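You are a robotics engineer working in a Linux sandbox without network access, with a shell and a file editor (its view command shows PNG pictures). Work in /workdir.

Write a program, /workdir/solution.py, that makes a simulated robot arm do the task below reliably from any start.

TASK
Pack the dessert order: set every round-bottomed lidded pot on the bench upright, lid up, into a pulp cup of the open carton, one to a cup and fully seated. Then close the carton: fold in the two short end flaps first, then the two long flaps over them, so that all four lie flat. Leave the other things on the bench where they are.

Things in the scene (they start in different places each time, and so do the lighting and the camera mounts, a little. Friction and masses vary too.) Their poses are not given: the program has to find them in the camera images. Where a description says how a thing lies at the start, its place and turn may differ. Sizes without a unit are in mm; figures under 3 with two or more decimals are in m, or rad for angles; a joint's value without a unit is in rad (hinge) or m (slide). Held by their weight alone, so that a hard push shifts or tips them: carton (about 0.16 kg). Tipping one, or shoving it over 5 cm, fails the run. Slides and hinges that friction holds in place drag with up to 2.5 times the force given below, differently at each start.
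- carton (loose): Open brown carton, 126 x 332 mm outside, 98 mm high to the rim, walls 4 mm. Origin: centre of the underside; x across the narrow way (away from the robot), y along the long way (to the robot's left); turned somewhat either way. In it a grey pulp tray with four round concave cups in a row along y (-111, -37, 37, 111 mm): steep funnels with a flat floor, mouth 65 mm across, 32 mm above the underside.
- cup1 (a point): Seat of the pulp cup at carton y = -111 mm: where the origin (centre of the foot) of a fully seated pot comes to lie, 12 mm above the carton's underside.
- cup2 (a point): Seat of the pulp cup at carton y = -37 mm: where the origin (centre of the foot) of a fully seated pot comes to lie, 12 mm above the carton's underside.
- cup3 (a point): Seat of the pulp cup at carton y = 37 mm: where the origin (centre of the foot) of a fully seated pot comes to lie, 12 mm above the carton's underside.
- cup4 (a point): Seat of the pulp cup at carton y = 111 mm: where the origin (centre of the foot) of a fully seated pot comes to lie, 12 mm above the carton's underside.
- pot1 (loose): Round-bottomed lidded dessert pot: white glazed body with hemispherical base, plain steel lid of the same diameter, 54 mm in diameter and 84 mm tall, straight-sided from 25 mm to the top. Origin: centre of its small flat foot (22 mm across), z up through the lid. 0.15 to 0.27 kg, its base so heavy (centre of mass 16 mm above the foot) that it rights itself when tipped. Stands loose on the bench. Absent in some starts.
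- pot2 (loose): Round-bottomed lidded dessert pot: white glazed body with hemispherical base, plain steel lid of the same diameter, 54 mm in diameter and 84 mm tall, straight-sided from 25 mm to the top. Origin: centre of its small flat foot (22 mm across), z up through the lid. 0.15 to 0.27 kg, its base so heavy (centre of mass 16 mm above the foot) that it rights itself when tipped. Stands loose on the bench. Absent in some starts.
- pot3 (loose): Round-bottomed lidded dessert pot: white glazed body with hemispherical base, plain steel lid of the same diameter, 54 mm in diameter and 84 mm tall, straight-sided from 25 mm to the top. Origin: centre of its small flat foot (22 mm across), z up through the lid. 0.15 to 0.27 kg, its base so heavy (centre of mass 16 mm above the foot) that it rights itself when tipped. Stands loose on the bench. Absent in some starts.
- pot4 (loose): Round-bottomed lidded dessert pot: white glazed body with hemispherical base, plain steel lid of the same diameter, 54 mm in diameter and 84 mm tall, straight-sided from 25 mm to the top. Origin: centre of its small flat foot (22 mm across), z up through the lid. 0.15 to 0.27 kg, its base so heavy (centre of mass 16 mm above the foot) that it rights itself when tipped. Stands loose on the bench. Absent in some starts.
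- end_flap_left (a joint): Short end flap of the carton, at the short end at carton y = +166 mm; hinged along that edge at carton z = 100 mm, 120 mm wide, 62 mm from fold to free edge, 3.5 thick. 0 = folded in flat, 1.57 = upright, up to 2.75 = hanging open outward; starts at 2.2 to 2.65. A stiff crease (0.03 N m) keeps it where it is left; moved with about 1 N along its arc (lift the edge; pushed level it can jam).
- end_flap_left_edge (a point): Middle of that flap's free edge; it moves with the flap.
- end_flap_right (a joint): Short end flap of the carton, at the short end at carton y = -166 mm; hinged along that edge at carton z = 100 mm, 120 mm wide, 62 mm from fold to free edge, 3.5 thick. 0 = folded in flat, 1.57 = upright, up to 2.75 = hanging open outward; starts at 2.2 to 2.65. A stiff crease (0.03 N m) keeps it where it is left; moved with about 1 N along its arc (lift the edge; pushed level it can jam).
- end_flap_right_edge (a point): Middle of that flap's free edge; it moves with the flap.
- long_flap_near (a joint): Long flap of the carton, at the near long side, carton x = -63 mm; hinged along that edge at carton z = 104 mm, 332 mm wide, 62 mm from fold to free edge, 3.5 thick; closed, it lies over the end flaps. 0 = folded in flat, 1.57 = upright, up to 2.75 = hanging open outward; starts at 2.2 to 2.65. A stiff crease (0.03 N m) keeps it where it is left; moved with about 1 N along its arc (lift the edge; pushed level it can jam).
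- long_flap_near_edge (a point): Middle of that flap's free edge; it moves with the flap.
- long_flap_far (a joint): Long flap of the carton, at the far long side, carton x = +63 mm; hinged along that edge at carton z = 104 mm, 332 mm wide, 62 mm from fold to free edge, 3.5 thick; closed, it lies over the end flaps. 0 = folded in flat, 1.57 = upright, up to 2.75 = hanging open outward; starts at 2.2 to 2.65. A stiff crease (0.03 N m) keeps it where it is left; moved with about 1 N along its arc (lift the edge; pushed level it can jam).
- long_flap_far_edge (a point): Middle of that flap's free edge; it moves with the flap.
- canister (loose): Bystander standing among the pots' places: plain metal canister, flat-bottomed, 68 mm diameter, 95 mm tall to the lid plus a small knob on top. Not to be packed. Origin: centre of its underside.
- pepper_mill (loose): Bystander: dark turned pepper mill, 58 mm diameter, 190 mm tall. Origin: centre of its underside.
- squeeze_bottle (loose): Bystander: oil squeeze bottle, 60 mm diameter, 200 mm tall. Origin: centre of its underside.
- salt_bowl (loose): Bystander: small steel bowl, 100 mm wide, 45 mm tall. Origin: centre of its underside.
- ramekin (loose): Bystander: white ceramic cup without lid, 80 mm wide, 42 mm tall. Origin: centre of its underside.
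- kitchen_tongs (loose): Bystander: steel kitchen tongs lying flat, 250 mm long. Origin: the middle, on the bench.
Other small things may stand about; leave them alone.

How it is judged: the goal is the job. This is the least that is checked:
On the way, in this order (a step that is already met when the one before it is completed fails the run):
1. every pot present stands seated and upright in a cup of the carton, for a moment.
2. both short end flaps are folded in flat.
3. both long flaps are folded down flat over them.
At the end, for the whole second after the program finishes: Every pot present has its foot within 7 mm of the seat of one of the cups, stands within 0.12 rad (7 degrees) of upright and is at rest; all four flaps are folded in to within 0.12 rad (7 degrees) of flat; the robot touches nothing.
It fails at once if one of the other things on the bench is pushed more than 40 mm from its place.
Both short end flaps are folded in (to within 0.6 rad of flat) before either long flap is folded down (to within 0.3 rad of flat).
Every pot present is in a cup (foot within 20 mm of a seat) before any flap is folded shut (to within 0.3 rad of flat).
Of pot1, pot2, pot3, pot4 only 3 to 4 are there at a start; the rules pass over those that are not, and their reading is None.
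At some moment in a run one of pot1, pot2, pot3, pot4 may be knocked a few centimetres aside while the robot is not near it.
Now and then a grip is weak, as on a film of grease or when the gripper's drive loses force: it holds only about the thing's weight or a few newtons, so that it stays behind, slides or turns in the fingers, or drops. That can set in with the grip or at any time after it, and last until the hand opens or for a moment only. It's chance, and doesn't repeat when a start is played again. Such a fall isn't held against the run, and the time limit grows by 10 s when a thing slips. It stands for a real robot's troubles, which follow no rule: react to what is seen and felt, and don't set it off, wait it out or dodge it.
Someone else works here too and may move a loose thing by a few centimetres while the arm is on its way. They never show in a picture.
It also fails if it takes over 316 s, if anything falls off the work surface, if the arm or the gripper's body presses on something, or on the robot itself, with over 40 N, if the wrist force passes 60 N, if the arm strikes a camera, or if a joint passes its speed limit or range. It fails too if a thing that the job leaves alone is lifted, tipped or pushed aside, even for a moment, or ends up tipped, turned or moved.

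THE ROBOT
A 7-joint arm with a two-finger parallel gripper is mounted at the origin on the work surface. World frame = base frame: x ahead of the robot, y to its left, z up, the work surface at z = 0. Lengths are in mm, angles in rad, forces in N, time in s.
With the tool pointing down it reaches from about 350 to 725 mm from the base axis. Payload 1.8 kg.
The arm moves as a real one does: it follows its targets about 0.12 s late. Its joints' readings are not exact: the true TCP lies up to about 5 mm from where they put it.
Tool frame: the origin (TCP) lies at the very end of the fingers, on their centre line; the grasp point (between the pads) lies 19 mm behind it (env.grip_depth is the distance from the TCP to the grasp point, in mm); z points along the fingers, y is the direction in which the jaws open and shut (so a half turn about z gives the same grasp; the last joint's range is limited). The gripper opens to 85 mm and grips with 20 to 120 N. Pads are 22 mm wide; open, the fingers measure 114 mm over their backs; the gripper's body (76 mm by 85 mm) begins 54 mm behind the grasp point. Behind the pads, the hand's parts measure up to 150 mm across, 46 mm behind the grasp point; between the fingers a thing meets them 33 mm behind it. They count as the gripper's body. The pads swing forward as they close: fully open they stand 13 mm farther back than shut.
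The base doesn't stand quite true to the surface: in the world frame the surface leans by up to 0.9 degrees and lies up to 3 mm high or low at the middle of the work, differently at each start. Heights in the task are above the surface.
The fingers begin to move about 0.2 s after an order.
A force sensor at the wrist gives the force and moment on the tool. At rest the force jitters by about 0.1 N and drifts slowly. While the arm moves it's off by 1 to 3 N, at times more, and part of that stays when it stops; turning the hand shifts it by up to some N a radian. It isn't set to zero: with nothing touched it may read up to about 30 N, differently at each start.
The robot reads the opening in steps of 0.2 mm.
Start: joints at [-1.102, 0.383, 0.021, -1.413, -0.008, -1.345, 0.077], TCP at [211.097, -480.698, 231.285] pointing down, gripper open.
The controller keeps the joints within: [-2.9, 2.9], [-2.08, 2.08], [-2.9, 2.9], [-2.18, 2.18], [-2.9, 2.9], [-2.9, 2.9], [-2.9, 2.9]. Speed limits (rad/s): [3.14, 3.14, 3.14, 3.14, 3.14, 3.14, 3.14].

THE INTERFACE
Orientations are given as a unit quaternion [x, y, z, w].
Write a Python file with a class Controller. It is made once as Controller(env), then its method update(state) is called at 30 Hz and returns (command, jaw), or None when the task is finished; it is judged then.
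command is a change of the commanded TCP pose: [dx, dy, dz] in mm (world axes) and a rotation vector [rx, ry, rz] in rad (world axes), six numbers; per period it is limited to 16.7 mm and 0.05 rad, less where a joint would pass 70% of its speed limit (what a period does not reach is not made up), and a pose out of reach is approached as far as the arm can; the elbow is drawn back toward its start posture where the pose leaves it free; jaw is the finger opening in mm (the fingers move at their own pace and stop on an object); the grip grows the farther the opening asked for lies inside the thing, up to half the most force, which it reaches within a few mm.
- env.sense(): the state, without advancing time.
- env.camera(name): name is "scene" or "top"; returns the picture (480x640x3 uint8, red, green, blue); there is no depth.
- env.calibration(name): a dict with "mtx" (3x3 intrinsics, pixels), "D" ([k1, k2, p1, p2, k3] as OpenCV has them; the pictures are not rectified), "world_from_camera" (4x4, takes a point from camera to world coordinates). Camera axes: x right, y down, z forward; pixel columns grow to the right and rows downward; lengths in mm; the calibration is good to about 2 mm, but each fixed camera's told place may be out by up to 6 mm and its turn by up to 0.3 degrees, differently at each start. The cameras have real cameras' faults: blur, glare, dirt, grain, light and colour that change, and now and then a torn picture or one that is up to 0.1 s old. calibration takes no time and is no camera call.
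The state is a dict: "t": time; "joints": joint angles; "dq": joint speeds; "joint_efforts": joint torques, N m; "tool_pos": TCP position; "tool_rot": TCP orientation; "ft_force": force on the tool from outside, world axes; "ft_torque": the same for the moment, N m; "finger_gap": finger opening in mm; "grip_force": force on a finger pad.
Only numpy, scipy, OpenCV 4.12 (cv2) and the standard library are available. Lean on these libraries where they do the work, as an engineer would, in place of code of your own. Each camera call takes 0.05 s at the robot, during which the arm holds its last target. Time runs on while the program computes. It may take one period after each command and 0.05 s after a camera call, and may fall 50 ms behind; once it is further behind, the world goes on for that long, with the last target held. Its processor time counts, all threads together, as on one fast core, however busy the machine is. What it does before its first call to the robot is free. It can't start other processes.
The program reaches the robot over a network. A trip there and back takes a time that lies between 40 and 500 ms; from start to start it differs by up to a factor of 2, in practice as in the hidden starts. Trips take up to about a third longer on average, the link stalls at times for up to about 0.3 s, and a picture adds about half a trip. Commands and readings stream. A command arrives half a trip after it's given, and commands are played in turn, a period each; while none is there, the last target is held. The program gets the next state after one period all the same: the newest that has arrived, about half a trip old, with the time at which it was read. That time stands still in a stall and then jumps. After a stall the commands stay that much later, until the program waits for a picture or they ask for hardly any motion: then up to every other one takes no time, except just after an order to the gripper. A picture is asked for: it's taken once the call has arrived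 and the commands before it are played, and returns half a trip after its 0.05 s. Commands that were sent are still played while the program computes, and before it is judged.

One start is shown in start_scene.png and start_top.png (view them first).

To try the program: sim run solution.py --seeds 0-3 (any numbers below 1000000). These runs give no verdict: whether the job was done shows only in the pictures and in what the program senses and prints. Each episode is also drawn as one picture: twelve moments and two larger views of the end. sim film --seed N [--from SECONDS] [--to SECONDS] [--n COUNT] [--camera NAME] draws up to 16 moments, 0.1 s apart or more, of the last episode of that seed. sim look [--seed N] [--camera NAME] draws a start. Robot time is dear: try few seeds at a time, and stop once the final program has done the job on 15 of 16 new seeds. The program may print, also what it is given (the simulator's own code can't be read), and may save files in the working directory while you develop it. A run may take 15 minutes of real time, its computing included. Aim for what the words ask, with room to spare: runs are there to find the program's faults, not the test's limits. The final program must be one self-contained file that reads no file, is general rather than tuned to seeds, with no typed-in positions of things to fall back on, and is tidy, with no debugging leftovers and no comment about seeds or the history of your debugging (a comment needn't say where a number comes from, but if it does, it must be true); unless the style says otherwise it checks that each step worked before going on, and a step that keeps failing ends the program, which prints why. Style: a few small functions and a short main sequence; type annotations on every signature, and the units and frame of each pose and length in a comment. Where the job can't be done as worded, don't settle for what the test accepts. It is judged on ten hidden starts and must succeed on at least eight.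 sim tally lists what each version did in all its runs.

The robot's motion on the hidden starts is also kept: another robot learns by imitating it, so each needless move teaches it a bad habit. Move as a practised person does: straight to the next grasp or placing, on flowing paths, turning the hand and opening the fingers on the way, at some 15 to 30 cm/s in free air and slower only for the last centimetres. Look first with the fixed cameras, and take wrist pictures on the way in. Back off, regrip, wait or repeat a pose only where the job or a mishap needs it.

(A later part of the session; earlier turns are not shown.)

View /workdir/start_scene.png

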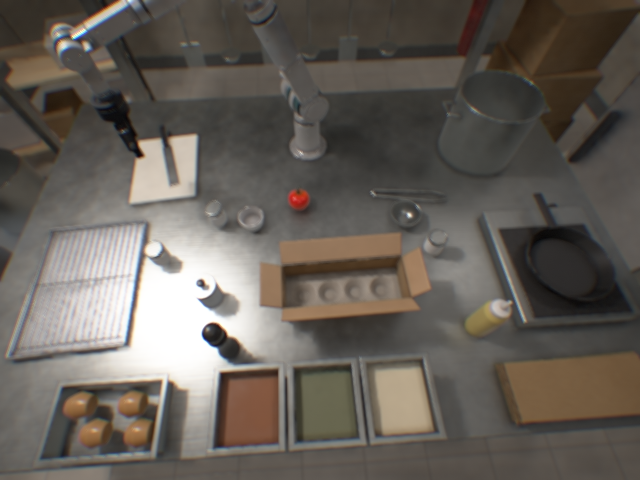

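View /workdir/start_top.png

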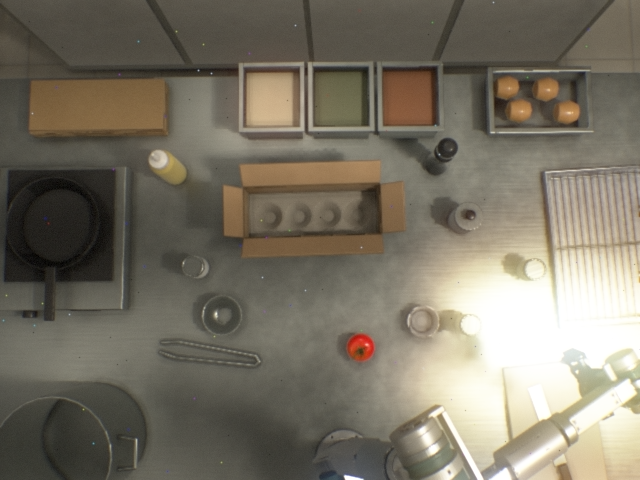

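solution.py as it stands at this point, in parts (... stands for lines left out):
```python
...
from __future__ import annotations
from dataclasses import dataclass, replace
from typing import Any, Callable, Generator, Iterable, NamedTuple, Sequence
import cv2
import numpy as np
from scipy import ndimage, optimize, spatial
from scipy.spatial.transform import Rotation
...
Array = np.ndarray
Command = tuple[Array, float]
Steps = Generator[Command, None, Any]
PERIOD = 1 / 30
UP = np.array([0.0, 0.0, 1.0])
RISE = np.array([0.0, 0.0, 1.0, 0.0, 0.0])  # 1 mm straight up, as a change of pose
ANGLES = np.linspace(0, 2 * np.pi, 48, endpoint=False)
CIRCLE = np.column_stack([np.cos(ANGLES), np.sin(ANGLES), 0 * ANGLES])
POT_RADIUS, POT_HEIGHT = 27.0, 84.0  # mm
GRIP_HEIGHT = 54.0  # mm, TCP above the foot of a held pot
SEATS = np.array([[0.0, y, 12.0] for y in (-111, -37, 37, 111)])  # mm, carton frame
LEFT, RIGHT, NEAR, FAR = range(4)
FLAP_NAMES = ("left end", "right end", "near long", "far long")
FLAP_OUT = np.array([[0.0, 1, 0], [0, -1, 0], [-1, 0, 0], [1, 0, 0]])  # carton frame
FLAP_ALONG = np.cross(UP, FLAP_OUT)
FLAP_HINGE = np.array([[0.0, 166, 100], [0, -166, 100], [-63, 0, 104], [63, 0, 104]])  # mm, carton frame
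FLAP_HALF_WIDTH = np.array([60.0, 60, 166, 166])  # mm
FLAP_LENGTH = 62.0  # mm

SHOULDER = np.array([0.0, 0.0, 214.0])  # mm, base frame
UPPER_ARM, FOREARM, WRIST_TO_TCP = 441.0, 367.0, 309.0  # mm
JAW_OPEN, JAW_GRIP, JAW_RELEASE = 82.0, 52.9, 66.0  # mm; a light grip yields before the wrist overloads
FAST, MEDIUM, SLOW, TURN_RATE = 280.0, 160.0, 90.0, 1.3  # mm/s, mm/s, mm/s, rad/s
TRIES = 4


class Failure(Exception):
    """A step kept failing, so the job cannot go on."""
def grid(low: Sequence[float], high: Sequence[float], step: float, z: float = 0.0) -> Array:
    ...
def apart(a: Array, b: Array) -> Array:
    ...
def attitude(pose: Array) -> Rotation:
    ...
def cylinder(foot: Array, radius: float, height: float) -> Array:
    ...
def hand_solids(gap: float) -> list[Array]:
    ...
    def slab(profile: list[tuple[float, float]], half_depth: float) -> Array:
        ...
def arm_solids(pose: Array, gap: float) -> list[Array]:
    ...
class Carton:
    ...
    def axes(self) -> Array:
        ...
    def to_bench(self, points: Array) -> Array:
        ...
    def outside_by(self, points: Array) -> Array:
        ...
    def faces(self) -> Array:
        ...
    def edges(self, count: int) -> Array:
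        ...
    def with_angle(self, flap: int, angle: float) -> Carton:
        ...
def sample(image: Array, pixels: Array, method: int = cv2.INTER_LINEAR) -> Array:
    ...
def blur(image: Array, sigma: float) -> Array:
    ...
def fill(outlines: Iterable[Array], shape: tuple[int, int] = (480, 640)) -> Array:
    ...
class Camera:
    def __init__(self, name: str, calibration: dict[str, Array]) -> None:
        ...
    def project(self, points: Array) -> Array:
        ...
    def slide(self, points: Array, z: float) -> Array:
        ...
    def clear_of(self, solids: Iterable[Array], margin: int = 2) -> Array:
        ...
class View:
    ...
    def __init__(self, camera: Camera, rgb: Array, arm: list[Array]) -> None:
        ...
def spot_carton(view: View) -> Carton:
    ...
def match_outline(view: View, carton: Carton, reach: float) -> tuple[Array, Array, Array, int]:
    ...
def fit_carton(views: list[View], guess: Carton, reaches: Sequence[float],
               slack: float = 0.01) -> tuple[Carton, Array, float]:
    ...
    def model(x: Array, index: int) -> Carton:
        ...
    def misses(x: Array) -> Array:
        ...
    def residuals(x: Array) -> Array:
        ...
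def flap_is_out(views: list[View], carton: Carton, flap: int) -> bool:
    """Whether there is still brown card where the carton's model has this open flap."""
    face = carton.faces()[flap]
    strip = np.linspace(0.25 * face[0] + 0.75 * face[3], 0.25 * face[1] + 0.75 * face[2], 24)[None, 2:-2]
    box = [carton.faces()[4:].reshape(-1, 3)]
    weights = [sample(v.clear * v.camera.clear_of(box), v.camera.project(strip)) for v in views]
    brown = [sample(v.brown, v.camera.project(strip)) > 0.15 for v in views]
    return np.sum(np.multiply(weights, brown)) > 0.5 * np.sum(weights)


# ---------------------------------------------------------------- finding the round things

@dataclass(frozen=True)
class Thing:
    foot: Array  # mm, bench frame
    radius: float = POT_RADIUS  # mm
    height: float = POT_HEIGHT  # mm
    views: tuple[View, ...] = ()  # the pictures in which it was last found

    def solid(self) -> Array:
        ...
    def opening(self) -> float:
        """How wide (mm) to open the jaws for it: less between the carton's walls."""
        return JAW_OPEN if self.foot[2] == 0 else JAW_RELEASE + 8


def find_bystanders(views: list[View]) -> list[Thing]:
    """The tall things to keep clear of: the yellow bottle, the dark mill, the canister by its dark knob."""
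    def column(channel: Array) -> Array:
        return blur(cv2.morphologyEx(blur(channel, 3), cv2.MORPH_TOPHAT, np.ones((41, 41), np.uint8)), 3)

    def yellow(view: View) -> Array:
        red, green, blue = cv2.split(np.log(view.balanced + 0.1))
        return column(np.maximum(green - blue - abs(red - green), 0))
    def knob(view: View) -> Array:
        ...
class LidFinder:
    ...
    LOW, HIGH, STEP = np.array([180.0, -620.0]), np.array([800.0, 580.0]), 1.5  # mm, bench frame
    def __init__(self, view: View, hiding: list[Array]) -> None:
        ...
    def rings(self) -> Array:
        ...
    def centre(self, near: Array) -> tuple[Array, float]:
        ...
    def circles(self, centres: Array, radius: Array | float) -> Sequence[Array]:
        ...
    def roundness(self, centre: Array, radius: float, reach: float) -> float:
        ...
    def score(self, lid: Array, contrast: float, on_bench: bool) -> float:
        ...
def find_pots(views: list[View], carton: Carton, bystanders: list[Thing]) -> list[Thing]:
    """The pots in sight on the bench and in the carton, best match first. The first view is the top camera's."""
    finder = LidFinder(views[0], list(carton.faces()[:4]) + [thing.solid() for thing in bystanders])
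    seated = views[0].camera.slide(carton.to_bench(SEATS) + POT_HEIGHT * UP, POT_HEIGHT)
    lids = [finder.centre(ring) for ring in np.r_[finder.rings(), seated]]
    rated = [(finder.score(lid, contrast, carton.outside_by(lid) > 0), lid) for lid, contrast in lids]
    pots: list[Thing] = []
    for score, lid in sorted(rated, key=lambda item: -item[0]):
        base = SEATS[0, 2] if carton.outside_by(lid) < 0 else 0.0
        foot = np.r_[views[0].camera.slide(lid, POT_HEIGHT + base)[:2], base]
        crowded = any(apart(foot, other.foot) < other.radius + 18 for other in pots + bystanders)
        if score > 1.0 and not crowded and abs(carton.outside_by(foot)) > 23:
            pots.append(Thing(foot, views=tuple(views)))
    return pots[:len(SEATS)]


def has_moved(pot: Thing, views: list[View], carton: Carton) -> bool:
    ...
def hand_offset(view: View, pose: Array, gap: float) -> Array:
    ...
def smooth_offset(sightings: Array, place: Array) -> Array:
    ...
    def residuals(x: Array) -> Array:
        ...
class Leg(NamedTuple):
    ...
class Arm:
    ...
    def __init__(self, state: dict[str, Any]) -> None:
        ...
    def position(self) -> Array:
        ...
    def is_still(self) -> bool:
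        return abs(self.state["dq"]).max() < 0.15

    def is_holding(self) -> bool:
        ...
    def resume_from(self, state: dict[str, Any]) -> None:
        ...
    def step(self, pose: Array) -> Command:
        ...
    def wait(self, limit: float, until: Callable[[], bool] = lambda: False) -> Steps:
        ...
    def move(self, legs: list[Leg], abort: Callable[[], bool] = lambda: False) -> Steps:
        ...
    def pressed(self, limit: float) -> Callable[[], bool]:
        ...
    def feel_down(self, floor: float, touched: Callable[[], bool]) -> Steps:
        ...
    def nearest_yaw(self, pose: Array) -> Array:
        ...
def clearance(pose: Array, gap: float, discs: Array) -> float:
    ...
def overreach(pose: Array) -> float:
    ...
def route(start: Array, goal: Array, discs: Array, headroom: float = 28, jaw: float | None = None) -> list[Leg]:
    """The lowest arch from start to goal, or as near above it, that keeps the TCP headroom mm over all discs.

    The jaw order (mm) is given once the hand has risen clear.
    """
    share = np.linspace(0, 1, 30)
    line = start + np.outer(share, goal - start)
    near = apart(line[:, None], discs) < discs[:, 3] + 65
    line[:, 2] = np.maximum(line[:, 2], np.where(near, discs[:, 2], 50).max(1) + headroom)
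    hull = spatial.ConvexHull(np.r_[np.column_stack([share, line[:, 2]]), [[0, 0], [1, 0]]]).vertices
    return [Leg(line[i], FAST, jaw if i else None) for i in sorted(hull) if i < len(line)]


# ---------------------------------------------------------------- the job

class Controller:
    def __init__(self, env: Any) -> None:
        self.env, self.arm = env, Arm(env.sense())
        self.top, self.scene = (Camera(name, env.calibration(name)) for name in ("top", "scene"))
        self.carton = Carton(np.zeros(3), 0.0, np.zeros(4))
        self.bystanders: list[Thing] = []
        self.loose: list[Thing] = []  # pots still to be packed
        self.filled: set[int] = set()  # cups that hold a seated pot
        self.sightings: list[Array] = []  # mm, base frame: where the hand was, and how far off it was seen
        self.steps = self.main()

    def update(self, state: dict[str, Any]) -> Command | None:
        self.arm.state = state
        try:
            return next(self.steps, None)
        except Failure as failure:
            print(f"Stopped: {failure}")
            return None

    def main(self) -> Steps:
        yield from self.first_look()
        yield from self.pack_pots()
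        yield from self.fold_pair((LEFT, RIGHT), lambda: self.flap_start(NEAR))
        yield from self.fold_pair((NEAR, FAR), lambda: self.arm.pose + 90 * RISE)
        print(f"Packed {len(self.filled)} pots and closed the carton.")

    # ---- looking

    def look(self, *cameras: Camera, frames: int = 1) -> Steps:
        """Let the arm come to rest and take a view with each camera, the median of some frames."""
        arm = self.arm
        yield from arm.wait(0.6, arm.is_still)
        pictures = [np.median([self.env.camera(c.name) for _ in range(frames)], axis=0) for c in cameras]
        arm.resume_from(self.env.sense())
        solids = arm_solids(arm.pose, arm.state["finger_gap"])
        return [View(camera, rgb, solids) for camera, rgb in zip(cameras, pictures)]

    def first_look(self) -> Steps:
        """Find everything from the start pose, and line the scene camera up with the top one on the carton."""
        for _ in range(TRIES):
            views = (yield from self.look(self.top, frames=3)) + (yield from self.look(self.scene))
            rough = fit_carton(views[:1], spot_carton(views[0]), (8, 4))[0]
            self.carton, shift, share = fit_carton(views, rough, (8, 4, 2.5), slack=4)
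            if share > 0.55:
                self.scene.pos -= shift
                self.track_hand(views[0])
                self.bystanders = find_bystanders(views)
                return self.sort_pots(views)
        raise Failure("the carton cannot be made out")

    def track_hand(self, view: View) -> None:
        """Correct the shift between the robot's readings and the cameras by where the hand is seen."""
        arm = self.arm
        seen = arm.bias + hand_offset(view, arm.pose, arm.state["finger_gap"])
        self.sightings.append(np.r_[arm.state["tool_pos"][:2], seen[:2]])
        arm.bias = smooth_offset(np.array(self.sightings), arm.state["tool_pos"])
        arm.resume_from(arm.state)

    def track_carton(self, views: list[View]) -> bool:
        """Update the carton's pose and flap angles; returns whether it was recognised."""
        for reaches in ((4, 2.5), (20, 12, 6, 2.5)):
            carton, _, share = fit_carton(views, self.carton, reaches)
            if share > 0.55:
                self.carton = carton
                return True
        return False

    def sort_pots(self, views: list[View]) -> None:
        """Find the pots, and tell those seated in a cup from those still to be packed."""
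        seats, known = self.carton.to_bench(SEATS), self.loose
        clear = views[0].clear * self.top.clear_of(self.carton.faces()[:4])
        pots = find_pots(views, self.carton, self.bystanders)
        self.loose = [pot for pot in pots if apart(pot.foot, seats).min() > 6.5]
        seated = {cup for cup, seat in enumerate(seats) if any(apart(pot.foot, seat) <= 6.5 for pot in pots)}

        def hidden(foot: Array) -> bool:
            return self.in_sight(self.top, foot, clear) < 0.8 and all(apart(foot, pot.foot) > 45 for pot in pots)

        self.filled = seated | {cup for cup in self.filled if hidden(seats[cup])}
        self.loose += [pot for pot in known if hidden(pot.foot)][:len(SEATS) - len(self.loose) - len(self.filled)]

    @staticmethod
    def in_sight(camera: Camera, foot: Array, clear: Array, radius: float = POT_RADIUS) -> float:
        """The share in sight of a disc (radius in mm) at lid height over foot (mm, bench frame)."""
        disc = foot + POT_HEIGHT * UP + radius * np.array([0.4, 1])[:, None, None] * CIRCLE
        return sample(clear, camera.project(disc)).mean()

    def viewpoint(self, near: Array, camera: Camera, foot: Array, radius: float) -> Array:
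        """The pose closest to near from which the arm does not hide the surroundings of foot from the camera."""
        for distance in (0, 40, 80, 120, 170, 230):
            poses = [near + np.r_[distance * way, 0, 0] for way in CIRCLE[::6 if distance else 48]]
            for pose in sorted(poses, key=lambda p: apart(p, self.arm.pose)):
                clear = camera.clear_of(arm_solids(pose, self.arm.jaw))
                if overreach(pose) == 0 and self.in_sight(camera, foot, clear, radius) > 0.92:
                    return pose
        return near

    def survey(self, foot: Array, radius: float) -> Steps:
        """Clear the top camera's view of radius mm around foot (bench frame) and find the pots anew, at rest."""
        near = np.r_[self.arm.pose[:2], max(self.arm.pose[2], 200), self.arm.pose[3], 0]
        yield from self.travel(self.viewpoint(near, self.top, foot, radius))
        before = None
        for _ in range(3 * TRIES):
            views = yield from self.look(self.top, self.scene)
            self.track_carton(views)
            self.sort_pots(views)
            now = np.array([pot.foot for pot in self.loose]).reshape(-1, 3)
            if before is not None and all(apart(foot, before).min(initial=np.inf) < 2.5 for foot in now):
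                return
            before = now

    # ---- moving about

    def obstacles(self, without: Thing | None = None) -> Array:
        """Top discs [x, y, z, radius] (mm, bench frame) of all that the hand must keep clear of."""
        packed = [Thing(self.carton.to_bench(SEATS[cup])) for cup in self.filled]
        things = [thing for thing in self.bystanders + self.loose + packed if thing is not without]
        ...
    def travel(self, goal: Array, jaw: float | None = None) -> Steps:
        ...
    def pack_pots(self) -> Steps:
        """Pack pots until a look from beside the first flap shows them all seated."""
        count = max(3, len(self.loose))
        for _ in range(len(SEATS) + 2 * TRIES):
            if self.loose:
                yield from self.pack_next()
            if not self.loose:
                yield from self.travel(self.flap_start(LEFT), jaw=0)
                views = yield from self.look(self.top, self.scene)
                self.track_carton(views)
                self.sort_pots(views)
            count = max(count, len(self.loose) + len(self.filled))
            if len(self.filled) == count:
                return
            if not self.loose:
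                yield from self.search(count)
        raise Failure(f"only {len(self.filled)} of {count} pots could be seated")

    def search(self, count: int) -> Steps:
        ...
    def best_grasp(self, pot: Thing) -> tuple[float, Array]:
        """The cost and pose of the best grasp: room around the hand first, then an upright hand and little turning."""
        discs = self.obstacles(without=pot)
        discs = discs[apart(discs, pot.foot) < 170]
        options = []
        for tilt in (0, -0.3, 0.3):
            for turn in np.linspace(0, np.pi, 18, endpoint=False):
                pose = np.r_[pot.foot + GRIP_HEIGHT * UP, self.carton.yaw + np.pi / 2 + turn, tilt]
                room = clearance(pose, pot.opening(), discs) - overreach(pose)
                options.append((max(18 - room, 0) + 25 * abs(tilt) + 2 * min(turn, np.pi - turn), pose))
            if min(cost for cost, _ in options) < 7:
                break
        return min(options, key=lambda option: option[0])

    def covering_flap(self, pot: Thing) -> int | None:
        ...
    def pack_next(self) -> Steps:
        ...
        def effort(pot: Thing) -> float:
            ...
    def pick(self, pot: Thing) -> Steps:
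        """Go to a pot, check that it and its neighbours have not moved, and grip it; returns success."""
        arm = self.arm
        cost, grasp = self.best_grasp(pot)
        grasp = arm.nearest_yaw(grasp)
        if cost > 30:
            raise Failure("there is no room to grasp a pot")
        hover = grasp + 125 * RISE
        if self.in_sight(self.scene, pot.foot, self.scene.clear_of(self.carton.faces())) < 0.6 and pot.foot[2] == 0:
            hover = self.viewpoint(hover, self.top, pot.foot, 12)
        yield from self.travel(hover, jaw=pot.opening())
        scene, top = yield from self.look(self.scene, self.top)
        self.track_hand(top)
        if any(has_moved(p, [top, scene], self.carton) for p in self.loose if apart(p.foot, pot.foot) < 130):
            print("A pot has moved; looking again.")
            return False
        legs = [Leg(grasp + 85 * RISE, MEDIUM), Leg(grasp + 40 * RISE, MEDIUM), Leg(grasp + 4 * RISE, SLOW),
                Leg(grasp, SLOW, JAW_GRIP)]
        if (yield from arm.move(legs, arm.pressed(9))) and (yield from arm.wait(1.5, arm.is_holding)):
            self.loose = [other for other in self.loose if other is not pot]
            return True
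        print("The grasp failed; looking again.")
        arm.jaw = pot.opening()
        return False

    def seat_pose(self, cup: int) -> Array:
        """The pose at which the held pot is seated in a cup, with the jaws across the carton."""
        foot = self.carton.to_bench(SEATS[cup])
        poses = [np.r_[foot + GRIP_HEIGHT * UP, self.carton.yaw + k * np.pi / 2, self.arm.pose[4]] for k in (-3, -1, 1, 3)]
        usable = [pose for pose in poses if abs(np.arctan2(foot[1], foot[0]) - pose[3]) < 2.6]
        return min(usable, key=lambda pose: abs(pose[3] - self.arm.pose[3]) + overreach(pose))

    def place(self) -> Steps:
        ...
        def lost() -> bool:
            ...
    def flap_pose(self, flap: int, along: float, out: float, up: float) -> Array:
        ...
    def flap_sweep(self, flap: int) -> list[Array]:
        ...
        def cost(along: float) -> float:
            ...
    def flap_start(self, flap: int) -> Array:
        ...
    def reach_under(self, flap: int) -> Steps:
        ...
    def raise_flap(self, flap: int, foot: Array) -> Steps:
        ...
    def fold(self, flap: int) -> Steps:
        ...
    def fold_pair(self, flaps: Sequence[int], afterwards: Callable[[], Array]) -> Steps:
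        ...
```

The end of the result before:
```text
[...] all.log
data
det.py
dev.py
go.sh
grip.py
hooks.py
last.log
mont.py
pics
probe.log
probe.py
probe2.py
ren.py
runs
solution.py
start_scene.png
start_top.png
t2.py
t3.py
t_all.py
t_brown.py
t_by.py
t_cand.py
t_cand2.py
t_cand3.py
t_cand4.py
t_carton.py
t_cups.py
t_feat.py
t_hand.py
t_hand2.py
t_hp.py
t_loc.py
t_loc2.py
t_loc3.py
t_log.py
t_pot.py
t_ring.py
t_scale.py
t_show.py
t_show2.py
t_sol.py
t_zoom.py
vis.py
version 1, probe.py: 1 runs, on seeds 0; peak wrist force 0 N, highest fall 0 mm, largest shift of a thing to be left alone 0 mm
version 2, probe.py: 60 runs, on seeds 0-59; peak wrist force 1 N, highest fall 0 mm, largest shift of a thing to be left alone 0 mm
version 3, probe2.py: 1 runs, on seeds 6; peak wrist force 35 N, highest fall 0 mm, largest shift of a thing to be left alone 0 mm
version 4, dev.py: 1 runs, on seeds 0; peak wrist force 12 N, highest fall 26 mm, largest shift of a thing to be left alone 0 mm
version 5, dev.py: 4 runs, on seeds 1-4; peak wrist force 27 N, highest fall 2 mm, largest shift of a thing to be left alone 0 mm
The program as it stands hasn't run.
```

```bash
cd /workdir && cat -n solution.py | sed -n 900,930p; cat last.log | head -150; cat t_sol.py t_feat.py
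```

```text
   900	                    self.carton = self.carton.with_angle(flap, before.angles[flap])
   901	            self.track_carton(views)
   902	            flaps = [flap for flap in flaps if flap in still_out or not firm[flap]]
   903	            if not flaps:
   904	                return
   905	        raise Failure(f"the {FLAP_NAMES[flaps[0]]} flap will not lie flat")
seed 1: ran (100.94 s, 4.22 s of it while the program computed)
  peaks (forces smoothed over 0.04 s; joint_speed as a share of its limit): {'wrist_N': 26.04, 'joint_speed': 0.52}; upsets: ['pot2 knocked at 41.4 s']
  printed:
    0.0 hand [ 215.2 -478.8   -5.9    6.4] bias [-5.7  6.3]
    0.0 pots [[547.0, -286.0, 0.0], [368.0, 321.0, 0.0], [608.0, -231.0, 0.0]] set() off []
    3.0 hand [ 549.  -291.1   -7.2    6.3] bias [-6.7  6.2]
    7.2 hand [ 615.1 -113.2   -3.    15.2] bias [-4.1  6.9]
    7.2 carton True [-0.2  0.5] dyaw -0.001 [2.29, 2.59, 2.55, 2.56]
    9.9 placed True z 66.7 tilt 0.0
    9.9 Raising the right end flap to get at a pot.
    14.2 carton True [ 0.5 -0.1] dyaw 0.004 [2.28, 1.51, 2.56, 2.6]
    14.2 pots [[611.0, -229.0, 0.0], [368.0, 321.0, 0.0], [602.0, -85.0, 12.0]] set() off [15.5]
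    14.2 carton True [ 0.1 -0. ] dyaw -0.000 [2.28, 1.48, 2.56, 2.6]
    14.2 pots [[368.0, 321.0, 0.0], [611.0, -229.0, 0.0], [602.0, -85.0, 12.0]] set() off []
    16.2 hand [606.6 -92.5  -2.6   6.8] bias [-3.3  6.9]
    19.5 The grasp failed; looking again.
    20.9 carton True [-0.4  0.1] dyaw -0.001 [2.28, 1.46, 2.56, 2.6]
    20.9 pots [[607.0, -226.0, 0.0], [368.0, 321.0, 0.0], [604.0, -89.0, 12.0]] set() off [11.3]
    20.9 carton True [-0.1  0. ] dyaw -0.000 [2.27, 1.45, 2.55, 2.61]
    20.9 pots [[608.0, -227.0, 0.0], [368.0, 321.0, 0.0], [604.0, -89.0, 12.0]] set() off [11.2]
    23.3 hand [607.7 -95.4  -0.4   6.8] bias [-2.9  6.9]
    24.9 The grasp failed; looking again.
    26.3 carton True [ 0.1 -0.4] dyaw -0.001 [2.28, 1.45, 2.55, 2.62]
    26.3 pots [[368.0, 321.0, 0.0], [608.0, -227.0, 0.0]] {0} off [4.7]
    26.3 carton True [0.1 0. ] dyaw -0.000 [2.28, 1.45, 2.55, 2.62]
    26.3 pots [[368.0, 321.0, 0.0], [608.0, -227.0, 0.0]] {0} off [4.7]
    28.3 hand [ 612.1 -231.5   -4.4    8.4] bias [-3.6  6.6]
    32.1 hand [599.9 -32.6  -2.8   9.4] bias [-3.   7.6]
    32.1 carton True [0.1 0.1] dyaw 0.001 [2.3, 1.44, 2.56, 2.58]
    34.8 placed True z 64.3 tilt 0.0
    37.0 hand [371.6 314.1  -3.7  10.5] bias [-3.5 10.1]
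    41.0 hand [567.6 116.6  -0.7   5.8] bias [-2.7  8.5]
    41.0 carton True [ 0.4 -0.2] dyaw -0.004 [2.3, 1.43, 2.56, 2.56]
    43.8 placed True z 69.4 tilt 0.0
    45.0 carton True [-3.9  4.9] dyaw -0.011 [2.24, 1.44, 2.55, 2.62]
    45.0 pots [[598.0, -87.0, 12.0], [557.0, 133.0, 12.0]] set() off [11.0, 10.0]
    46.4 hand [559.7 127.3  -1.9  10.6] bias [-2.5  8.9]
    49.4 hand [566.6 113.1  -3.9  10.3] bias [-2.7  9.2]
    49.4 carton True [ 0.5 -0.3] dyaw -0.003 [2.24, 1.45, 2.56, 2.57]
    52.1 placed True z 73.0 tilt 0.0
    53.6 hand [601.6 -91.3  -2.1   7. ] bias [-2.8  7.8]
    57.0 hand [ 608.9 -102.4   -4.2    7.1] bias [-3.   7.6]
    57.0 carton True [-7.1  3.9] dyaw -0.037 [2.28, 1.48, 2.56, 2.55]
    60.0 placed True z 68.8 tilt 0.0
    62.0 carton True [-0.1 -0.3] dyaw -0.001 [2.27, 1.46, 2.55, 2.62]
    62.0 pots [] {0, 1} off [1.4, 2.4]
    63.1 carton True [-0.1  0.1] dyaw -0.000 [2.27, 1.46, 2.55, 2.63]
    63.1 pots [[586.0, -89.0, 12.0]] {1} off [1.3, 10.2]
    63.1 carton True [-0.1 -0. ] dyaw 0.000 [2.27, 1.46, 2.55, 2.63]
    63.1 pots [[588.0, -82.0, 12.0]] {1} off [2.2, 11.5]
    63.1 carton True [ 0.1 -0. ] dyaw 0.000 [2.27, 1.46, 2.55, 2.63]
    63.1 pots [[588.0, -82.0, 12.0]] {1} off [1.4, 11.6]
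    63.1 Raising the left end flap to get at a pot.
    68.4 carton True [-0.  -0.1] dyaw 0.001 [1.59, 1.46, 2.55, 2.62]
    68.4 pots [[588.0, -91.0, 12.0], [552.0, 140.0, 12.0]] {1} off [1.4, 9.2, 14.8]
    68.4 carton True [-0.1  0.1] dyaw 0.000 [1.58, 1.47, 2.55, 2.62]
    68.4 pots [[588.0, -91.0, 12.0], [552.0, 140.0, 12.0]] {1} off [0.8, 9.2, 14.7]
    71.3 hand [590.8 -98.6  -2.9   9.7] bias [-3.   7.8]
    74.5 hand [598.4 -97.5  -4.4   7.9] bias [-3.1  7.8]
    74.5 carton True [-1.5  1.1] dyaw -0.014 [1.64, 1.46, 2.56, 2.57]
    77.1 placed True z 71.7 tilt 0.0
    78.8 hand [556.5 131.3  -3.1   9.9] bias [-2.9  9.3]
    82.0 hand [563.  122.4  -2.9   5.9] bias [-2.9  9. ]
    82.0 carton True [ 0.1 -0.6] dyaw -0.003 [1.64, 1.45, 2.57, 2.54]
    84.3 placed True z 80.7 tilt 0.0
    85.5 carton True [-0.7 -0.3] dyaw 0.004 [1.57, 1.47, 2.56, 2.6]
    85.5 pots [] {0, 1} off [1.5, 2.8]
    86.8 carton True [ 0.  -0.2] dyaw -0.001 [1.59, 1.46, 2.55, 2.62]
    86.8 pots [[587.0, -94.0, 12.0]] {1} off [1.4, 7.3]
    86.8 carton True [-0.1 -0. ] dyaw 0.001 [1.59, 1.46, 2.55, 2.63]
    86.8 pots [] {0, 1} off [1.6, 2.8]
    86.8 Raising the near long flap to get at a pot.
    92.9 carton True [-1.4 -0.4] dyaw 0.002 [1.57, 1.46, 1.57, 2.65]
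    92.9 pots [] {1} off [1.3]
    92.9 carton True [-0.1  0. ] dyaw -0.000 [1.57, 1.47, 1.57, 2.65]
    92.9 pots [] {0, 1} off [2.2, 1.3]
    92.9 Raising the far long flap to get at a pot.
    98.2 carton True [-1.2  0.1] dyaw 0.004 [1.62, 1.48, 1.55, 1.57]
    98.2 pots [] {0, 1} off [1.8, 2.5]
    98.2 carton True [ 0.  -0.1] dyaw -0.000 [1.63, 1.48, 1.55, 1.57]
    98.2 pots [] {1} off [1.9]
    98.2 Stopped: a pot cannot be found
    x384086
seed 2: ran (65.16 s, 1.03 s of it while the program computed)
  peaks (forces smoothed over 0.04 s; joint_speed as a share of its limit): {'wrist_N': 16.66, 'joint_speed': 0.58}; upsets: ['pot1 was moved 19 mm at 9.9 s', 'pot4 knocked at 55.0 s']
  printed:
    0.0 hand [ 216.2 -477.7    4.7   -4.2] bias [ 4.6 -4.1]
    0.0 pots [[527.0, -335.0, -0.0], [400.0, -224.0, -0.0], [567.0, -240.0, -0.0], [323.0, -299.0, -0.0]] set() off []
    2.3 hand [ 314.5 -297.3    5.3   -2.7] bias [ 5.  -3.2]
    6.1 hand [464.7 -25.3   6.4  -1.1] bias [ 6.  -1.6]
    6.1 carton True [0.2 0.4] dyaw -0.003 [2.23, 2.29, 2.57, 2.43]
    8.4 placed True z 69.1 tilt 0.0
    10.4 hand [ 523.9 -331.5    7.4   -2.3] bias [ 6.6 -2.7]
    10.4   moved? [ 567.3 -240.3   -0. ] True -0.06 0.92
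    10.4 A pot has moved; looking again.
    11.5 carton True [-0.3 -0.7] dyaw 0.004 [2.24, 2.27, 2.57, 2.44]
    11.5 pots [[527.0, -335.0, -0.0], [398.0, -223.0, -0.0], [586.0, -247.0, -0.0]] {0} off [2.3]
    12.1 carton True [0.  0.1] dyaw -0.000 [2.24, 2.28, 2.56, 2.44]
    12.1 pots [[586.0, -247.0, -0.0], [527.0, -335.0, -0.0], [398.0, -223.0, -0.0]] {0} off [0.8]
    13.2 hand [ 519.1 -334.8    7.3   -3.4] bias [ 6.8 -2.9]
    17.5 hand [509.2  35.6   7.5  -2.9] bias [ 6.9 -1.5]
    17.5 carton True [-0.3  0.1] dyaw -0.003 [2.25, 2.28, 2.56, 2.43]
    20.3 placed True z 70.2 tilt 0.0
    22.2 hand [ 579.5 -244.6    9.1   -3. ] bias [ 7.3 -2.8]
    26.3 hand [550.5  92.5   8.    2.1] bias [ 7.6 -0.5]
    26.3 carton True [-0.1  0.1] dyaw 0.002 [2.26, 2.28, 2.55, 2.43]
    28.6 placed True z 68.9 tilt 0.0
    30.6 hand [ 390.3 -220.7    6.9    0.2] bias [ 6.5 -2.2]
    35.2 hand [593.4 154.9   8.6  -0.1] bias [ 8.1 -0. ]
    35.2 carton True [ 1.1 -1.1] dyaw -0.007 [2.26, 2.28, 2.58, 2.39]
    37.8 placed True z 69.7 tilt 0.0
    41.1 carton True [-1.   0.7] dyaw 0.007 [2.23, 2.27, 2.57, 2.43]
    41.1 pots [] {0, 1, 2, 3} off [1.5, 0.9, 0.5, 1.1]
    45.7 fold 0 True z 99.9
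    51.1 fold 1 True z 97.9
    53.1 carton True [ 0.3 -0.2] dyaw -0.001 [-0.0, -0.0, 2.57, 2.43]
    57.9 fold 2 True z 103.1
    62.4 fold 3 True z 102.7
    63.2 carton True [-2.   2.2] dyaw 0.009 [0.0, -0.0, -0.0, -0.0]
    63.2 Packed 4 pots and closed the carton.
    x372035
seed 3: ran (84.88 s, 4.08 s of it while the program computed)
  peaks (forces smoothed over 0.04 s; joint_speed as a share of its limit): {'wrist_N': 27.03, 'joint_speed': 0.49}; upsets: ['pot1 was moved 25 mm at 1.6 s', 'pot3 knocked at 34.5 s']
  printed:
    0.0 hand [ 218.6 -477.6   -1.8   -9.4] bias [-1.7 -9.2]
    0.0 pots [[358.0, 387.0, -0.0], [509.0, -349.0, -0.0], [397.0, -482.0, -0.0]] set() off []
    1.9 hand [ 392.2 -476.1    1.7   -7.1] bias [-0.4 -7.7]
    6.4 hand [632.4 -17.9   1.7  -5.6] bias [ 1.5 -5.7]
    6.4 carton True [-0.3 -0.2] dyaw -0.001 [2.42, 2.28, 2.57, 2.33]
    8.6   moved? [ 509.1 -348.6   -0. ] True 0.18 0.84
    8.6 A pot has moved; looking again.
    9.6 carton True [ 3.2 -2.7] dyaw 0.010 [2.43, 2.29, 2.56, 2.36]
    9.6 pots [[358.0, 387.0, -0.0], [484.0, -322.0, -0.0]] {0} off []
    9.6 carton True [-0.1 -0. ] dyaw -0.000 [2.43, 2.29, 2.56, 2.36]
    9.6 pots [[358.0, 387.0, -0.0], [487.0, -323.0, -0.0]] {0} off []
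    9.6 carton True [-0.  -0.1] dyaw -0.000 [2.43, 2.29, 2.55, 2.36]
    9.6 pots [[358.0, 387.0, -0.0], [487.0, -323.0, -0.0]] {0} off []
    9.6 placed True z 199.7 tilt 0.0
    12.8 hand [ 485.1 -317.9    2.2   -5.7] bias [ 1.6 -6.6]
    17.2 hand [602.2  43.7   2.3  -5.8] bias [ 1.9 -5.5]
    17.2 carton True [ 0.3 -0.6] dyaw 0.002 [2.45, 2.27, 2.56, 2.34]
    19.7 placed True z 68.5 tilt 0.0
    21.9 hand [357.1 393.6  -0.4  -0.6] bias [ 0.1 -3.1]
    25.5 hand [533.8 174.3   1.5  -3.8] bias [ 1.3 -3.9]
    25.5 carton True [0.5 0.6] dyaw -0.002 [2.45, 2.27, 2.59, 2.31]
    27.9 placed True z 66.6 tilt 0.0
    29.1 carton True [-0.2 -0. ] dyaw 0.001 [2.43, 2.28, 2.58, 2.35]
    29.1 pots [[539.0, 163.0, 12.0]] {0, 1} off [6.9, 0.9, 0.5]
    30.9 hand [536.7 171.3   3.5  -4.5] bias [ 1.6 -4.1]
    32.3 The grasp failed; looking again.
import sys,pickle,time
import solution as S
from solution import *
np.set_printoptions(precision=0,suppress=True,linewidth=200)
def start(s):
    d=pickle.load(open(f'data/s{s}.pkl','rb'))
    cams=[Camera(c,d['cal_'+c]) for c in('top','scene')]
    arm=arm_solids(np.array([211,-480,231,-1.15,0]),85); T=[time.time()]
    views=[View(cams[0],np.median(d['top'],0),arm),View(cams[1],d['scene'][0],arm)]; T.append(time.time())
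    r=spot_carton(views[0]);T.append(time.time())
    c,sh,share=fit_carton(views,fit_carton(views[:1],r,(8,4))[0],(8,4,2.5),4); cams[1].pos-=sh; T.append(time.time())
    by=find_bystanders(views); T.append(time.time())
    pots=find_pots(views,c,by); T.append(time.time())
    return d,views,c,share,by,pots,np.diff(T)
if __name__=='__main__':
  B=pickle.load(open('data/by.pkl','rb')); tiles=[]
  for s in range(60):
    d,views,c,share,by,pots,T=start(s)
    print(s,round(share,2),np.array([apart(b.foot,o[0]) for b,o in zip(by,B[s])]),len(pots),np.array([c.outside_by(p.foot) for p in pots]),'R',np.array([np.hypot(*p.foot[:2]) for p in pots]),T*1000)
    im=np.clip(views[0].rgb*(130/np.median(views[0].rgb)),0,255).astype(np.uint8)
    for p in pots: cv2.circle(im,views[0].camera.project(p.foot+84*UP).round().astype(int),2,(255,0,0),-1)
    for p in by: cv2.circle(im,views[0].camera.project(p.foot+p.height*UP).round().astype(int),2,(0,0,255),-1)
    im=im[125:375,110:570].copy(); cv2.putText(im,str(s),(5,25),0,1,(255,0,0),2); tiles.append(im)
  for g in range(2): cv2.imwrite(f'pics/m{g}.png',np.vstack([np.hstack((tiles+tiles)[i:i+4]) for i in range(g*32,g*32+32-4*g,4)])[...,::-1])
from t_sol import *
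from t_cups import get
import glob,re
def rate(views,carton,bystanders,s):
    F=LidFinder(views[0],list(carton.faces()[:4]) + [thing.solid() for thing in bystanders]); L=[]
    for ring in F.rings():
        lid,q=F.centre(ring); sc=F.score(lid,q,carton.outside_by(lid)>0)
        _,_,seen,gray=F.circles(lid,np.arange(2,46,2)[:,None,None])
        f=[q,F.roundness(lid,25,3),max(F.roundness(lid,r,16) for r in(38,47)),np.median(gray[16:])-np.average(gray[:8],weights=seen[:8]+1e-3),seen[11].mean()]
        a=sample(views[0].rgb,views[0].camera.project(grid(lid-54,lid+53.9,1.08,84)))[::-1,::-1]
        a=np.clip((a-a.mean())/(a.std()+4)*45+128,0,255).astype(np.uint8)
        L.append((sc,s,lid,np.r_[f,carton.outside_by(lid)/100],a))
    K=[]
    for l in sorted(L,key=lambda l:-l[0]):
        if abs(l[3][-1])>.23 and all(apart(l[2],k[2])>45 for k in K) and all(apart(l[2],k.foot)>k.radius+18 for k in bystanders): K.append(l)
    return K
out=[]
if 'runs' not in sys.argv:
  for s in range(60):
    d,views,carton,share,bystanders,pots,T=start(s); out+=rate(views,carton,bystanders,s)
  print(T*1000)
else:
  for s in sys.argv[2:]:
    for l in pickle.load(open(f'runs/r{s}.pkl','rb'))['looks'][2:]:
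        if 'top' in l and 'scene' in l and l['carton'][2].min()>1:
            views,c,by,L=get(s,l['t']); out+=rate(views,c,by,int(s))
out.sort(key=lambda l:-l[0]); pickle.dump(out,open('data/feat.pkl','wb'))
from t_show2 import show
k=sum(l[0]>1.1 for l in out); print(k); show(out[max(k-54,0):][:108])
```

```bash
cd /workdir && cp solution.py v2.py && cat > ed.py <<'F'
s=open('solution.py').read()
def rep(a,b):
    global s
    assert s.count(a)==1,(s.count(a),a)
    s=s.replace(a,b)
rep("82.0, 52.9, 66.0","82.0, 52.7, 66.0")
rep("if score > 1.0 and not crowded","if score > 1.15 and not crowded")
rep('max() < 0.15','max() < 0.06')
rep('''    views: tuple[View, ...] = ()  # the pictures in which it was last found
''','''    views: tuple[View, ...] = ()  # the pictures in which it was last found
    lean: tuple[float, float] = (0.0, 0.0)  # level part of its unit axis, bench frame; foot is then below the lid
''')
rep('''        return JAW_OPEN if self.foot[2] == 0 else JAW_RELEASE + 8
''','''        return JAW_OPEN if self.foot[2] == 0 else JAW_RELEASE + 8

    def leaning_from(self, seat: Array) -> Thing:
        """This pot, taken to have rolled about the middle of its round base in the cup at seat (mm, bench frame)."""
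        return replace(self, lean=tuple((self.foot - seat)[:2] / max(POT_HEIGHT - 25, 2 * apart(self.foot, seat))))

    def grasp(self, yaw: float) -> Array:
        """The pose at this yaw (rad) that grips the pot, the hand leaning with it."""
        point = self.foot + GRIP_HEIGHT * UP - (POT_HEIGHT - GRIP_HEIGHT) * np.r_[self.lean, 0]
        return np.r_[point, yaw, np.arcsin(np.dot(self.lean, [np.cos(yaw), np.sin(yaw)]))]
''')
rep('''        self.sightings: list''','''        self.grip_tilt = 0.0  # rad, the hand's tilt at which the held pot is upright
        self.sightings: list''')
a=s.index("        seats, known = self.carton.to_bench(SEATS), self.loose"); b=s.index("    @staticmethod")
s=s[:a]+'''        seats, top = self.carton.to_bench(SEATS), views[0]
        clear = top.clear * self.top.clear_of(self.carton.faces()[:4])
        pots = [pot for pot in find_pots(views, self.carton, self.bystanders) if self.in_sight(pot.foot, top.clear) > 0.75]
        unseen = [pot for pot in self.loose
                  if self.in_sight(pot.foot, clear) < 0.8 and all(apart(pot.foot, other.foot) > 45 for other in pots)]
        self.loose, self.filled = [], {cup for cup in self.filled if self.in_sight(seats[cup], clear) < 0.8}
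        for pot in pots:
            cup = int(apart(pot.foot, seats).argmin())
            if pot.foot[2] == 0:
                self.loose.append(pot)
            elif apart(pot.foot, seats[cup]) < 5.5:
                self.filled.add(cup)
            elif cup not in self.filled:
                self.loose.append(pot.leaning_from(seats[cup]))
        self.loose += unseen[:len(SEATS) - len(self.loose) - len(self.filled)]

'''+s[b:]
a=s.index("    @staticmethod"); b=s.index("    # ---- moving about")
s=s[:a]+'''    def in_sight(self, feet: Array, clear: Array, radius: float = POT_RADIUS, camera: Camera | None = None) -> float:
        """The least share that a camera (the top one) sees of discs of radius mm, lid high over feet (bench frame)."""
        discs = feet.reshape(-1, 1, 3) + POT_HEIGHT * UP + radius * np.r_[0.4 * CIRCLE, CIRCLE]
        return sample(clear, (camera or self.top).project(discs)).mean(1).min()

    def viewpoint(self, near: Array, feet: Array, radius: float) -> Array:
        """The pose closest to near from which the arm leaves radius mm around feet (bench frame) in sight."""
        for distance in (0, 40, 80, 120, 170, 230):
            poses = [near + np.r_[distance * way, 0, 0] for way in CIRCLE[::6 if distance else 48]]
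            for pose in sorted(poses, key=lambda p: apart(p, self.arm.pose)):
                clear = self.top.clear_of(arm_solids(pose, self.arm.jaw))
                if overreach(pose) == 0 and self.in_sight(feet, clear, radius) > 0.92:
                    return pose
        return near

    def survey(self, feet: Array, radius: float) -> Steps:
        """Clear the top camera's view of radius mm around feet (bench frame) and find the pots anew, at rest."""
        near = np.r_[self.arm.pose[:2], max(self.arm.pose[2], 200), self.arm.pose[3], 0]
        yield from self.travel(self.viewpoint(near, feet, radius))
        before = None
        for _ in range(3 * TRIES):
            views = (yield from self.look(self.top, frames=2)) + (yield from self.look(self.scene))
            self.track_carton(views)
            self.sort_pots(views)
            now = np.array([pot.foot for pot in self.loose]).reshape(-1, 3)
            if before is not None and len(now) == len(before) and all(apart(foot, before).min() < 2.5 for foot in now):
                return
            before = now

'''+s[b:]
rep('''            count = max(count, len(self.loose) + len(self.filled))
            if len(self.filled) == count:
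                return
            if not self.loose:
''','''                if self.loose or len(self.filled) < count:
                    yield from self.survey(self.carton.to_bench(SEATS), 40)
            if not self.loose and len(self.filled) >= count:
                return
            if not self.loose:
''')
rep('''                pose = np.r_[pot.foot + GRIP_HEIGHT * UP, self.carton.yaw + np.pi / 2 + turn, tilt]
''','''                pose = pot.grasp(self.carton.yaw + np.pi / 2 + turn) + [0, 0, 0, 0, tilt]
''')
rep('''        if self.in_sight(self.scene, pot.foot, self.scene.clear_of(self.carton.faces())) < 0.6 and pot.foot[2] == 0:
            hover = self.viewpoint(hover, self.top, pot.foot, 12)''','''        if pot.foot[2] == 0 and self.in_sight(pot.foot, self.scene.clear_of(self.carton.faces()), camera=self.scene) < 0.6:
            hover = self.viewpoint(hover, pot.foot, 12)''')
rep('''            self.loose = [other for other in self.loose if other is not pot]
''','''            self.loose = [other for other in self.loose if other is not pot]
            self.grip_tilt = grasp[4] - pot.grasp(grasp[3])[4]
''')
rep("k * np.pi / 2, self.arm.pose[4]]","k * np.pi / 2, self.grip_tilt]")
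open('solution.py','w').write(s)
F
python3 ed.py; cat > t_vis.py <<'F'
from t_sol import *
class E:
    def __init__(s,d): s.d=d
    def sense(s): return dict(tool_pos=np.array([550,0,200.]),tool_rot=Rotation.from_euler('xyz',[np.pi,0,1.57]).as_quat())
    def calibration(s,c): return s.d['cal_'+c]
np.set_printoptions(precision=2)
for s in range(60):
    d,views,c,share,by,pots,T=start(s)
    C=Controller(E(d)); C.carton=c; C.bystanders=by
    r=[]
    for f in (LEFT,RIGHT):
        cl=C.top.clear_of(arm_solids(C.flap_start(f),0)); r.append(np.array([C.in_sight(x,cl) for x in c.to_bench(SEATS)]))
    print(s,len(pots),c.pos[:2].round(),round(c.yaw,2),*r)
print(T)
F
OMP_NUM_THREADS=1 python3 t_vis.py
```

```text
0 4 [566. 167.] -0.1 [1. 1. 1. 1.] [1. 1. 1. 1.]
1 3 [589.  12.] 0.21 [1. 1. 1. 1.] [1. 1. 1. 1.]
2 4 [536.  62.] -0.62 [1. 1. 1. 1.] [1. 1. 1. 1.]
3 3 [584.  74.] 0.46 [1. 1. 1. 1.] [0.97 1.   1.   1.  ]
4 4 [545. 108.] -0.14 [1. 1. 1. 1.] [1. 1. 1. 1.]
5 4 [597.  99.] 0.23 [1. 1. 1. 1.] [1. 1. 1. 1.]
6 4 [578. 149.] 0.18 [1. 1. 1. 1.] [1. 1. 1. 1.]
7 4 [502. 214.] 0.09 [1. 1. 1. 1.] [1. 1. 1. 1.]
8 4 [518. 184.] 0.69 [1. 1. 1. 1.] [0.7 1.  1.  1. ]
9 4 [563. -49.] -0.32 [1. 1. 1. 1.] [1. 1. 1. 1.]
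10 3 [602. -25.] -0.47 [1. 1. 1. 1.] [1. 1. 1. 1.]
11 4 [497. 129.] -0.17 [1. 1. 1. 1.] [1. 1. 1. 1.]
12 4 [551.  46.] 0.03 [1. 1. 1. 1.] [1. 1. 1. 1.]
13 3 [556.  84.] 0.22 [1. 1. 1. 1.] [1. 1. 1. 1.]
14 3 [495. 184.] 0.61 [1. 1. 1. 1.] [0.89 1.   1.   1.  ]
15 3 [507.  85.] -0.48 [1. 1. 1. 1.] [1. 1. 1. 1.]
16 3 [578. 149.] 0.18 [1. 1. 1. 1.] [1. 1. 1. 1.]
17 3 [563.  53.] -0.46 [1. 1. 1. 1.] [1. 1. 1. 1.]
18 4 [526. 215.] 0.03 [1. 1. 1. 1.] [0.87 1.   1.   1.  ]
19 4 [524. 119.] -0.23 [1. 1. 1. 1.] [1. 1. 1. 1.]
20 4 [564. 110.] 0.17 [1. 1. 1. 1.] [1. 1. 1. 1.]
21 4 [583. 137.] -0.29 [1. 1. 1. 1.] [1. 1. 1. 1.]
22 4 [556. 146.] -0.05 [1. 1. 1. 1.] [1. 1. 1. 1.]
23 3 [575.  99.] -0.38 [1. 1. 1. 1.] [1. 1. 1. 1.]
24 3 [505. 141.] -0.14 [1. 1. 1. 1.] [1. 1. 1. 1.]
25 3 [586. 128.] 0.08 [1. 1. 1. 1.] [1. 1. 1. 1.]
26 4 [524. 120.] 0.17 [1. 1. 1. 1.] [1. 1. 1. 1.]
27 4 [587.  70.] -0.06 [1. 1. 1. 1.] [1. 1. 1. 1.]
28 4 [553. 137.] -0.02 [1. 1. 1. 1.] [1. 1. 1. 1.]
29 4 [570. 134.] -0.21 [1. 1. 1. 1.] [1. 1. 1. 1.]
30 4 [585.  55.] 0.38 [1. 1. 1. 1.] [1. 1. 1. 1.]
31 3 [527.  91.] 0.23 [1. 1. 1. 1.] [1. 1. 1. 1.]
32 3 [565. 126.] -0.17 [1. 1. 1. 1.] [1. 1. 1. 1.]
33 3 [555. -33.] -0.32 [1. 1. 1. 1.] [1. 1. 1. 1.]
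34 4 [529.  97.] -0.05 [1. 1. 1. 1.] [1. 1. 1. 1.]
35 3 [538.  18.] -0.05 [1. 1. 1. 1.] [1. 1. 1. 1.]
36 3 [583.  13.] -0.18 [1. 1. 1. 1.] [1. 1. 1. 1.]
37 3 [608.  -3.] 0.34 [1. 1. 1. 1.] [1. 1. 1. 1.]
38 4 [572.  83.] 0.12 [1. 1. 1. 1.] [1. 1. 1. 1.]
39 3 [517. 117.] 0.03 [1. 1. 1. 1.] [1. 1. 1. 1.]
40 4 [592.  44.] -0.13 [1. 1. 1. 1.] [1. 1. 1. 1.]
41 3 [604. 101.] 0.47 [1. 1. 1. 1.] [1. 1. 1. 1.]
42 4 [569.  -1.] -0.07 [1. 1. 1. 1.] [1. 1. 1. 1.]
43 4 [575.  46.] 0.38 [1. 1. 1. 1.] [1. 1. 1. 1.]
44 3 [611. -21.] 0.11 [1. 1. 1. 1.] [1. 1. 1. 1.]
45 3 [559.  76.] -0.0 [1. 1. 1. 1.] [1. 1. 1. 1.]
46 3 [548.  41.] -0.24 [1. 1. 1. 1.] [1. 1. 1. 1.]
47 4 [540. 107.] -0.15 [1. 1. 1. 1.] [1. 1. 1. 1.]
48 3 [544. 174.] -0.08 [1. 1. 1. 1.] [0.98 1.   1.   1.  ]
49 4 [560. 197.] 0.04 [1. 1. 1. 1.] [1. 1. 1. 1.]
50 4 [563. 119.] -0.01 [1. 1. 1. 1.] [1. 1. 1. 1.]
51 3 [569.  46.] -0.02 [1. 1. 1. 1.] [1. 1. 1. 1.]
52 3 [548.  86.] -0.16 [1. 1. 1. 1.] [1. 1. 1. 1.]
53 4 [501. 187.] 0.31 [1. 1. 1. 1.] [1. 1. 1. 1.]
54 3 [513. 161.] -0.11 [1. 1. 1. 1.] [0.99 1.   1.   1.  ]
55 4 [591.  -7.] -0.05 [1. 1. 1. 1.] [1. 1. 1. 1.]
56 4 [547.  67.] 0.16 [1. 1. 1. 1.] [1. 1. 1. 1.]
57 4 [549. 115.] -0.21 [1. 1. 1. 1.] [1. 1. 1. 1.]
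58 3 [527. 170.] -0.19 [1. 1. 1. 1.] [0.9 1.  1.  1. ]
59 4 [539. 139.] -0.17 [1. 1. 1. 1.] [1. 1. 1. 1.]
[0.05 0.02 0.07 0.1  0.29]
```

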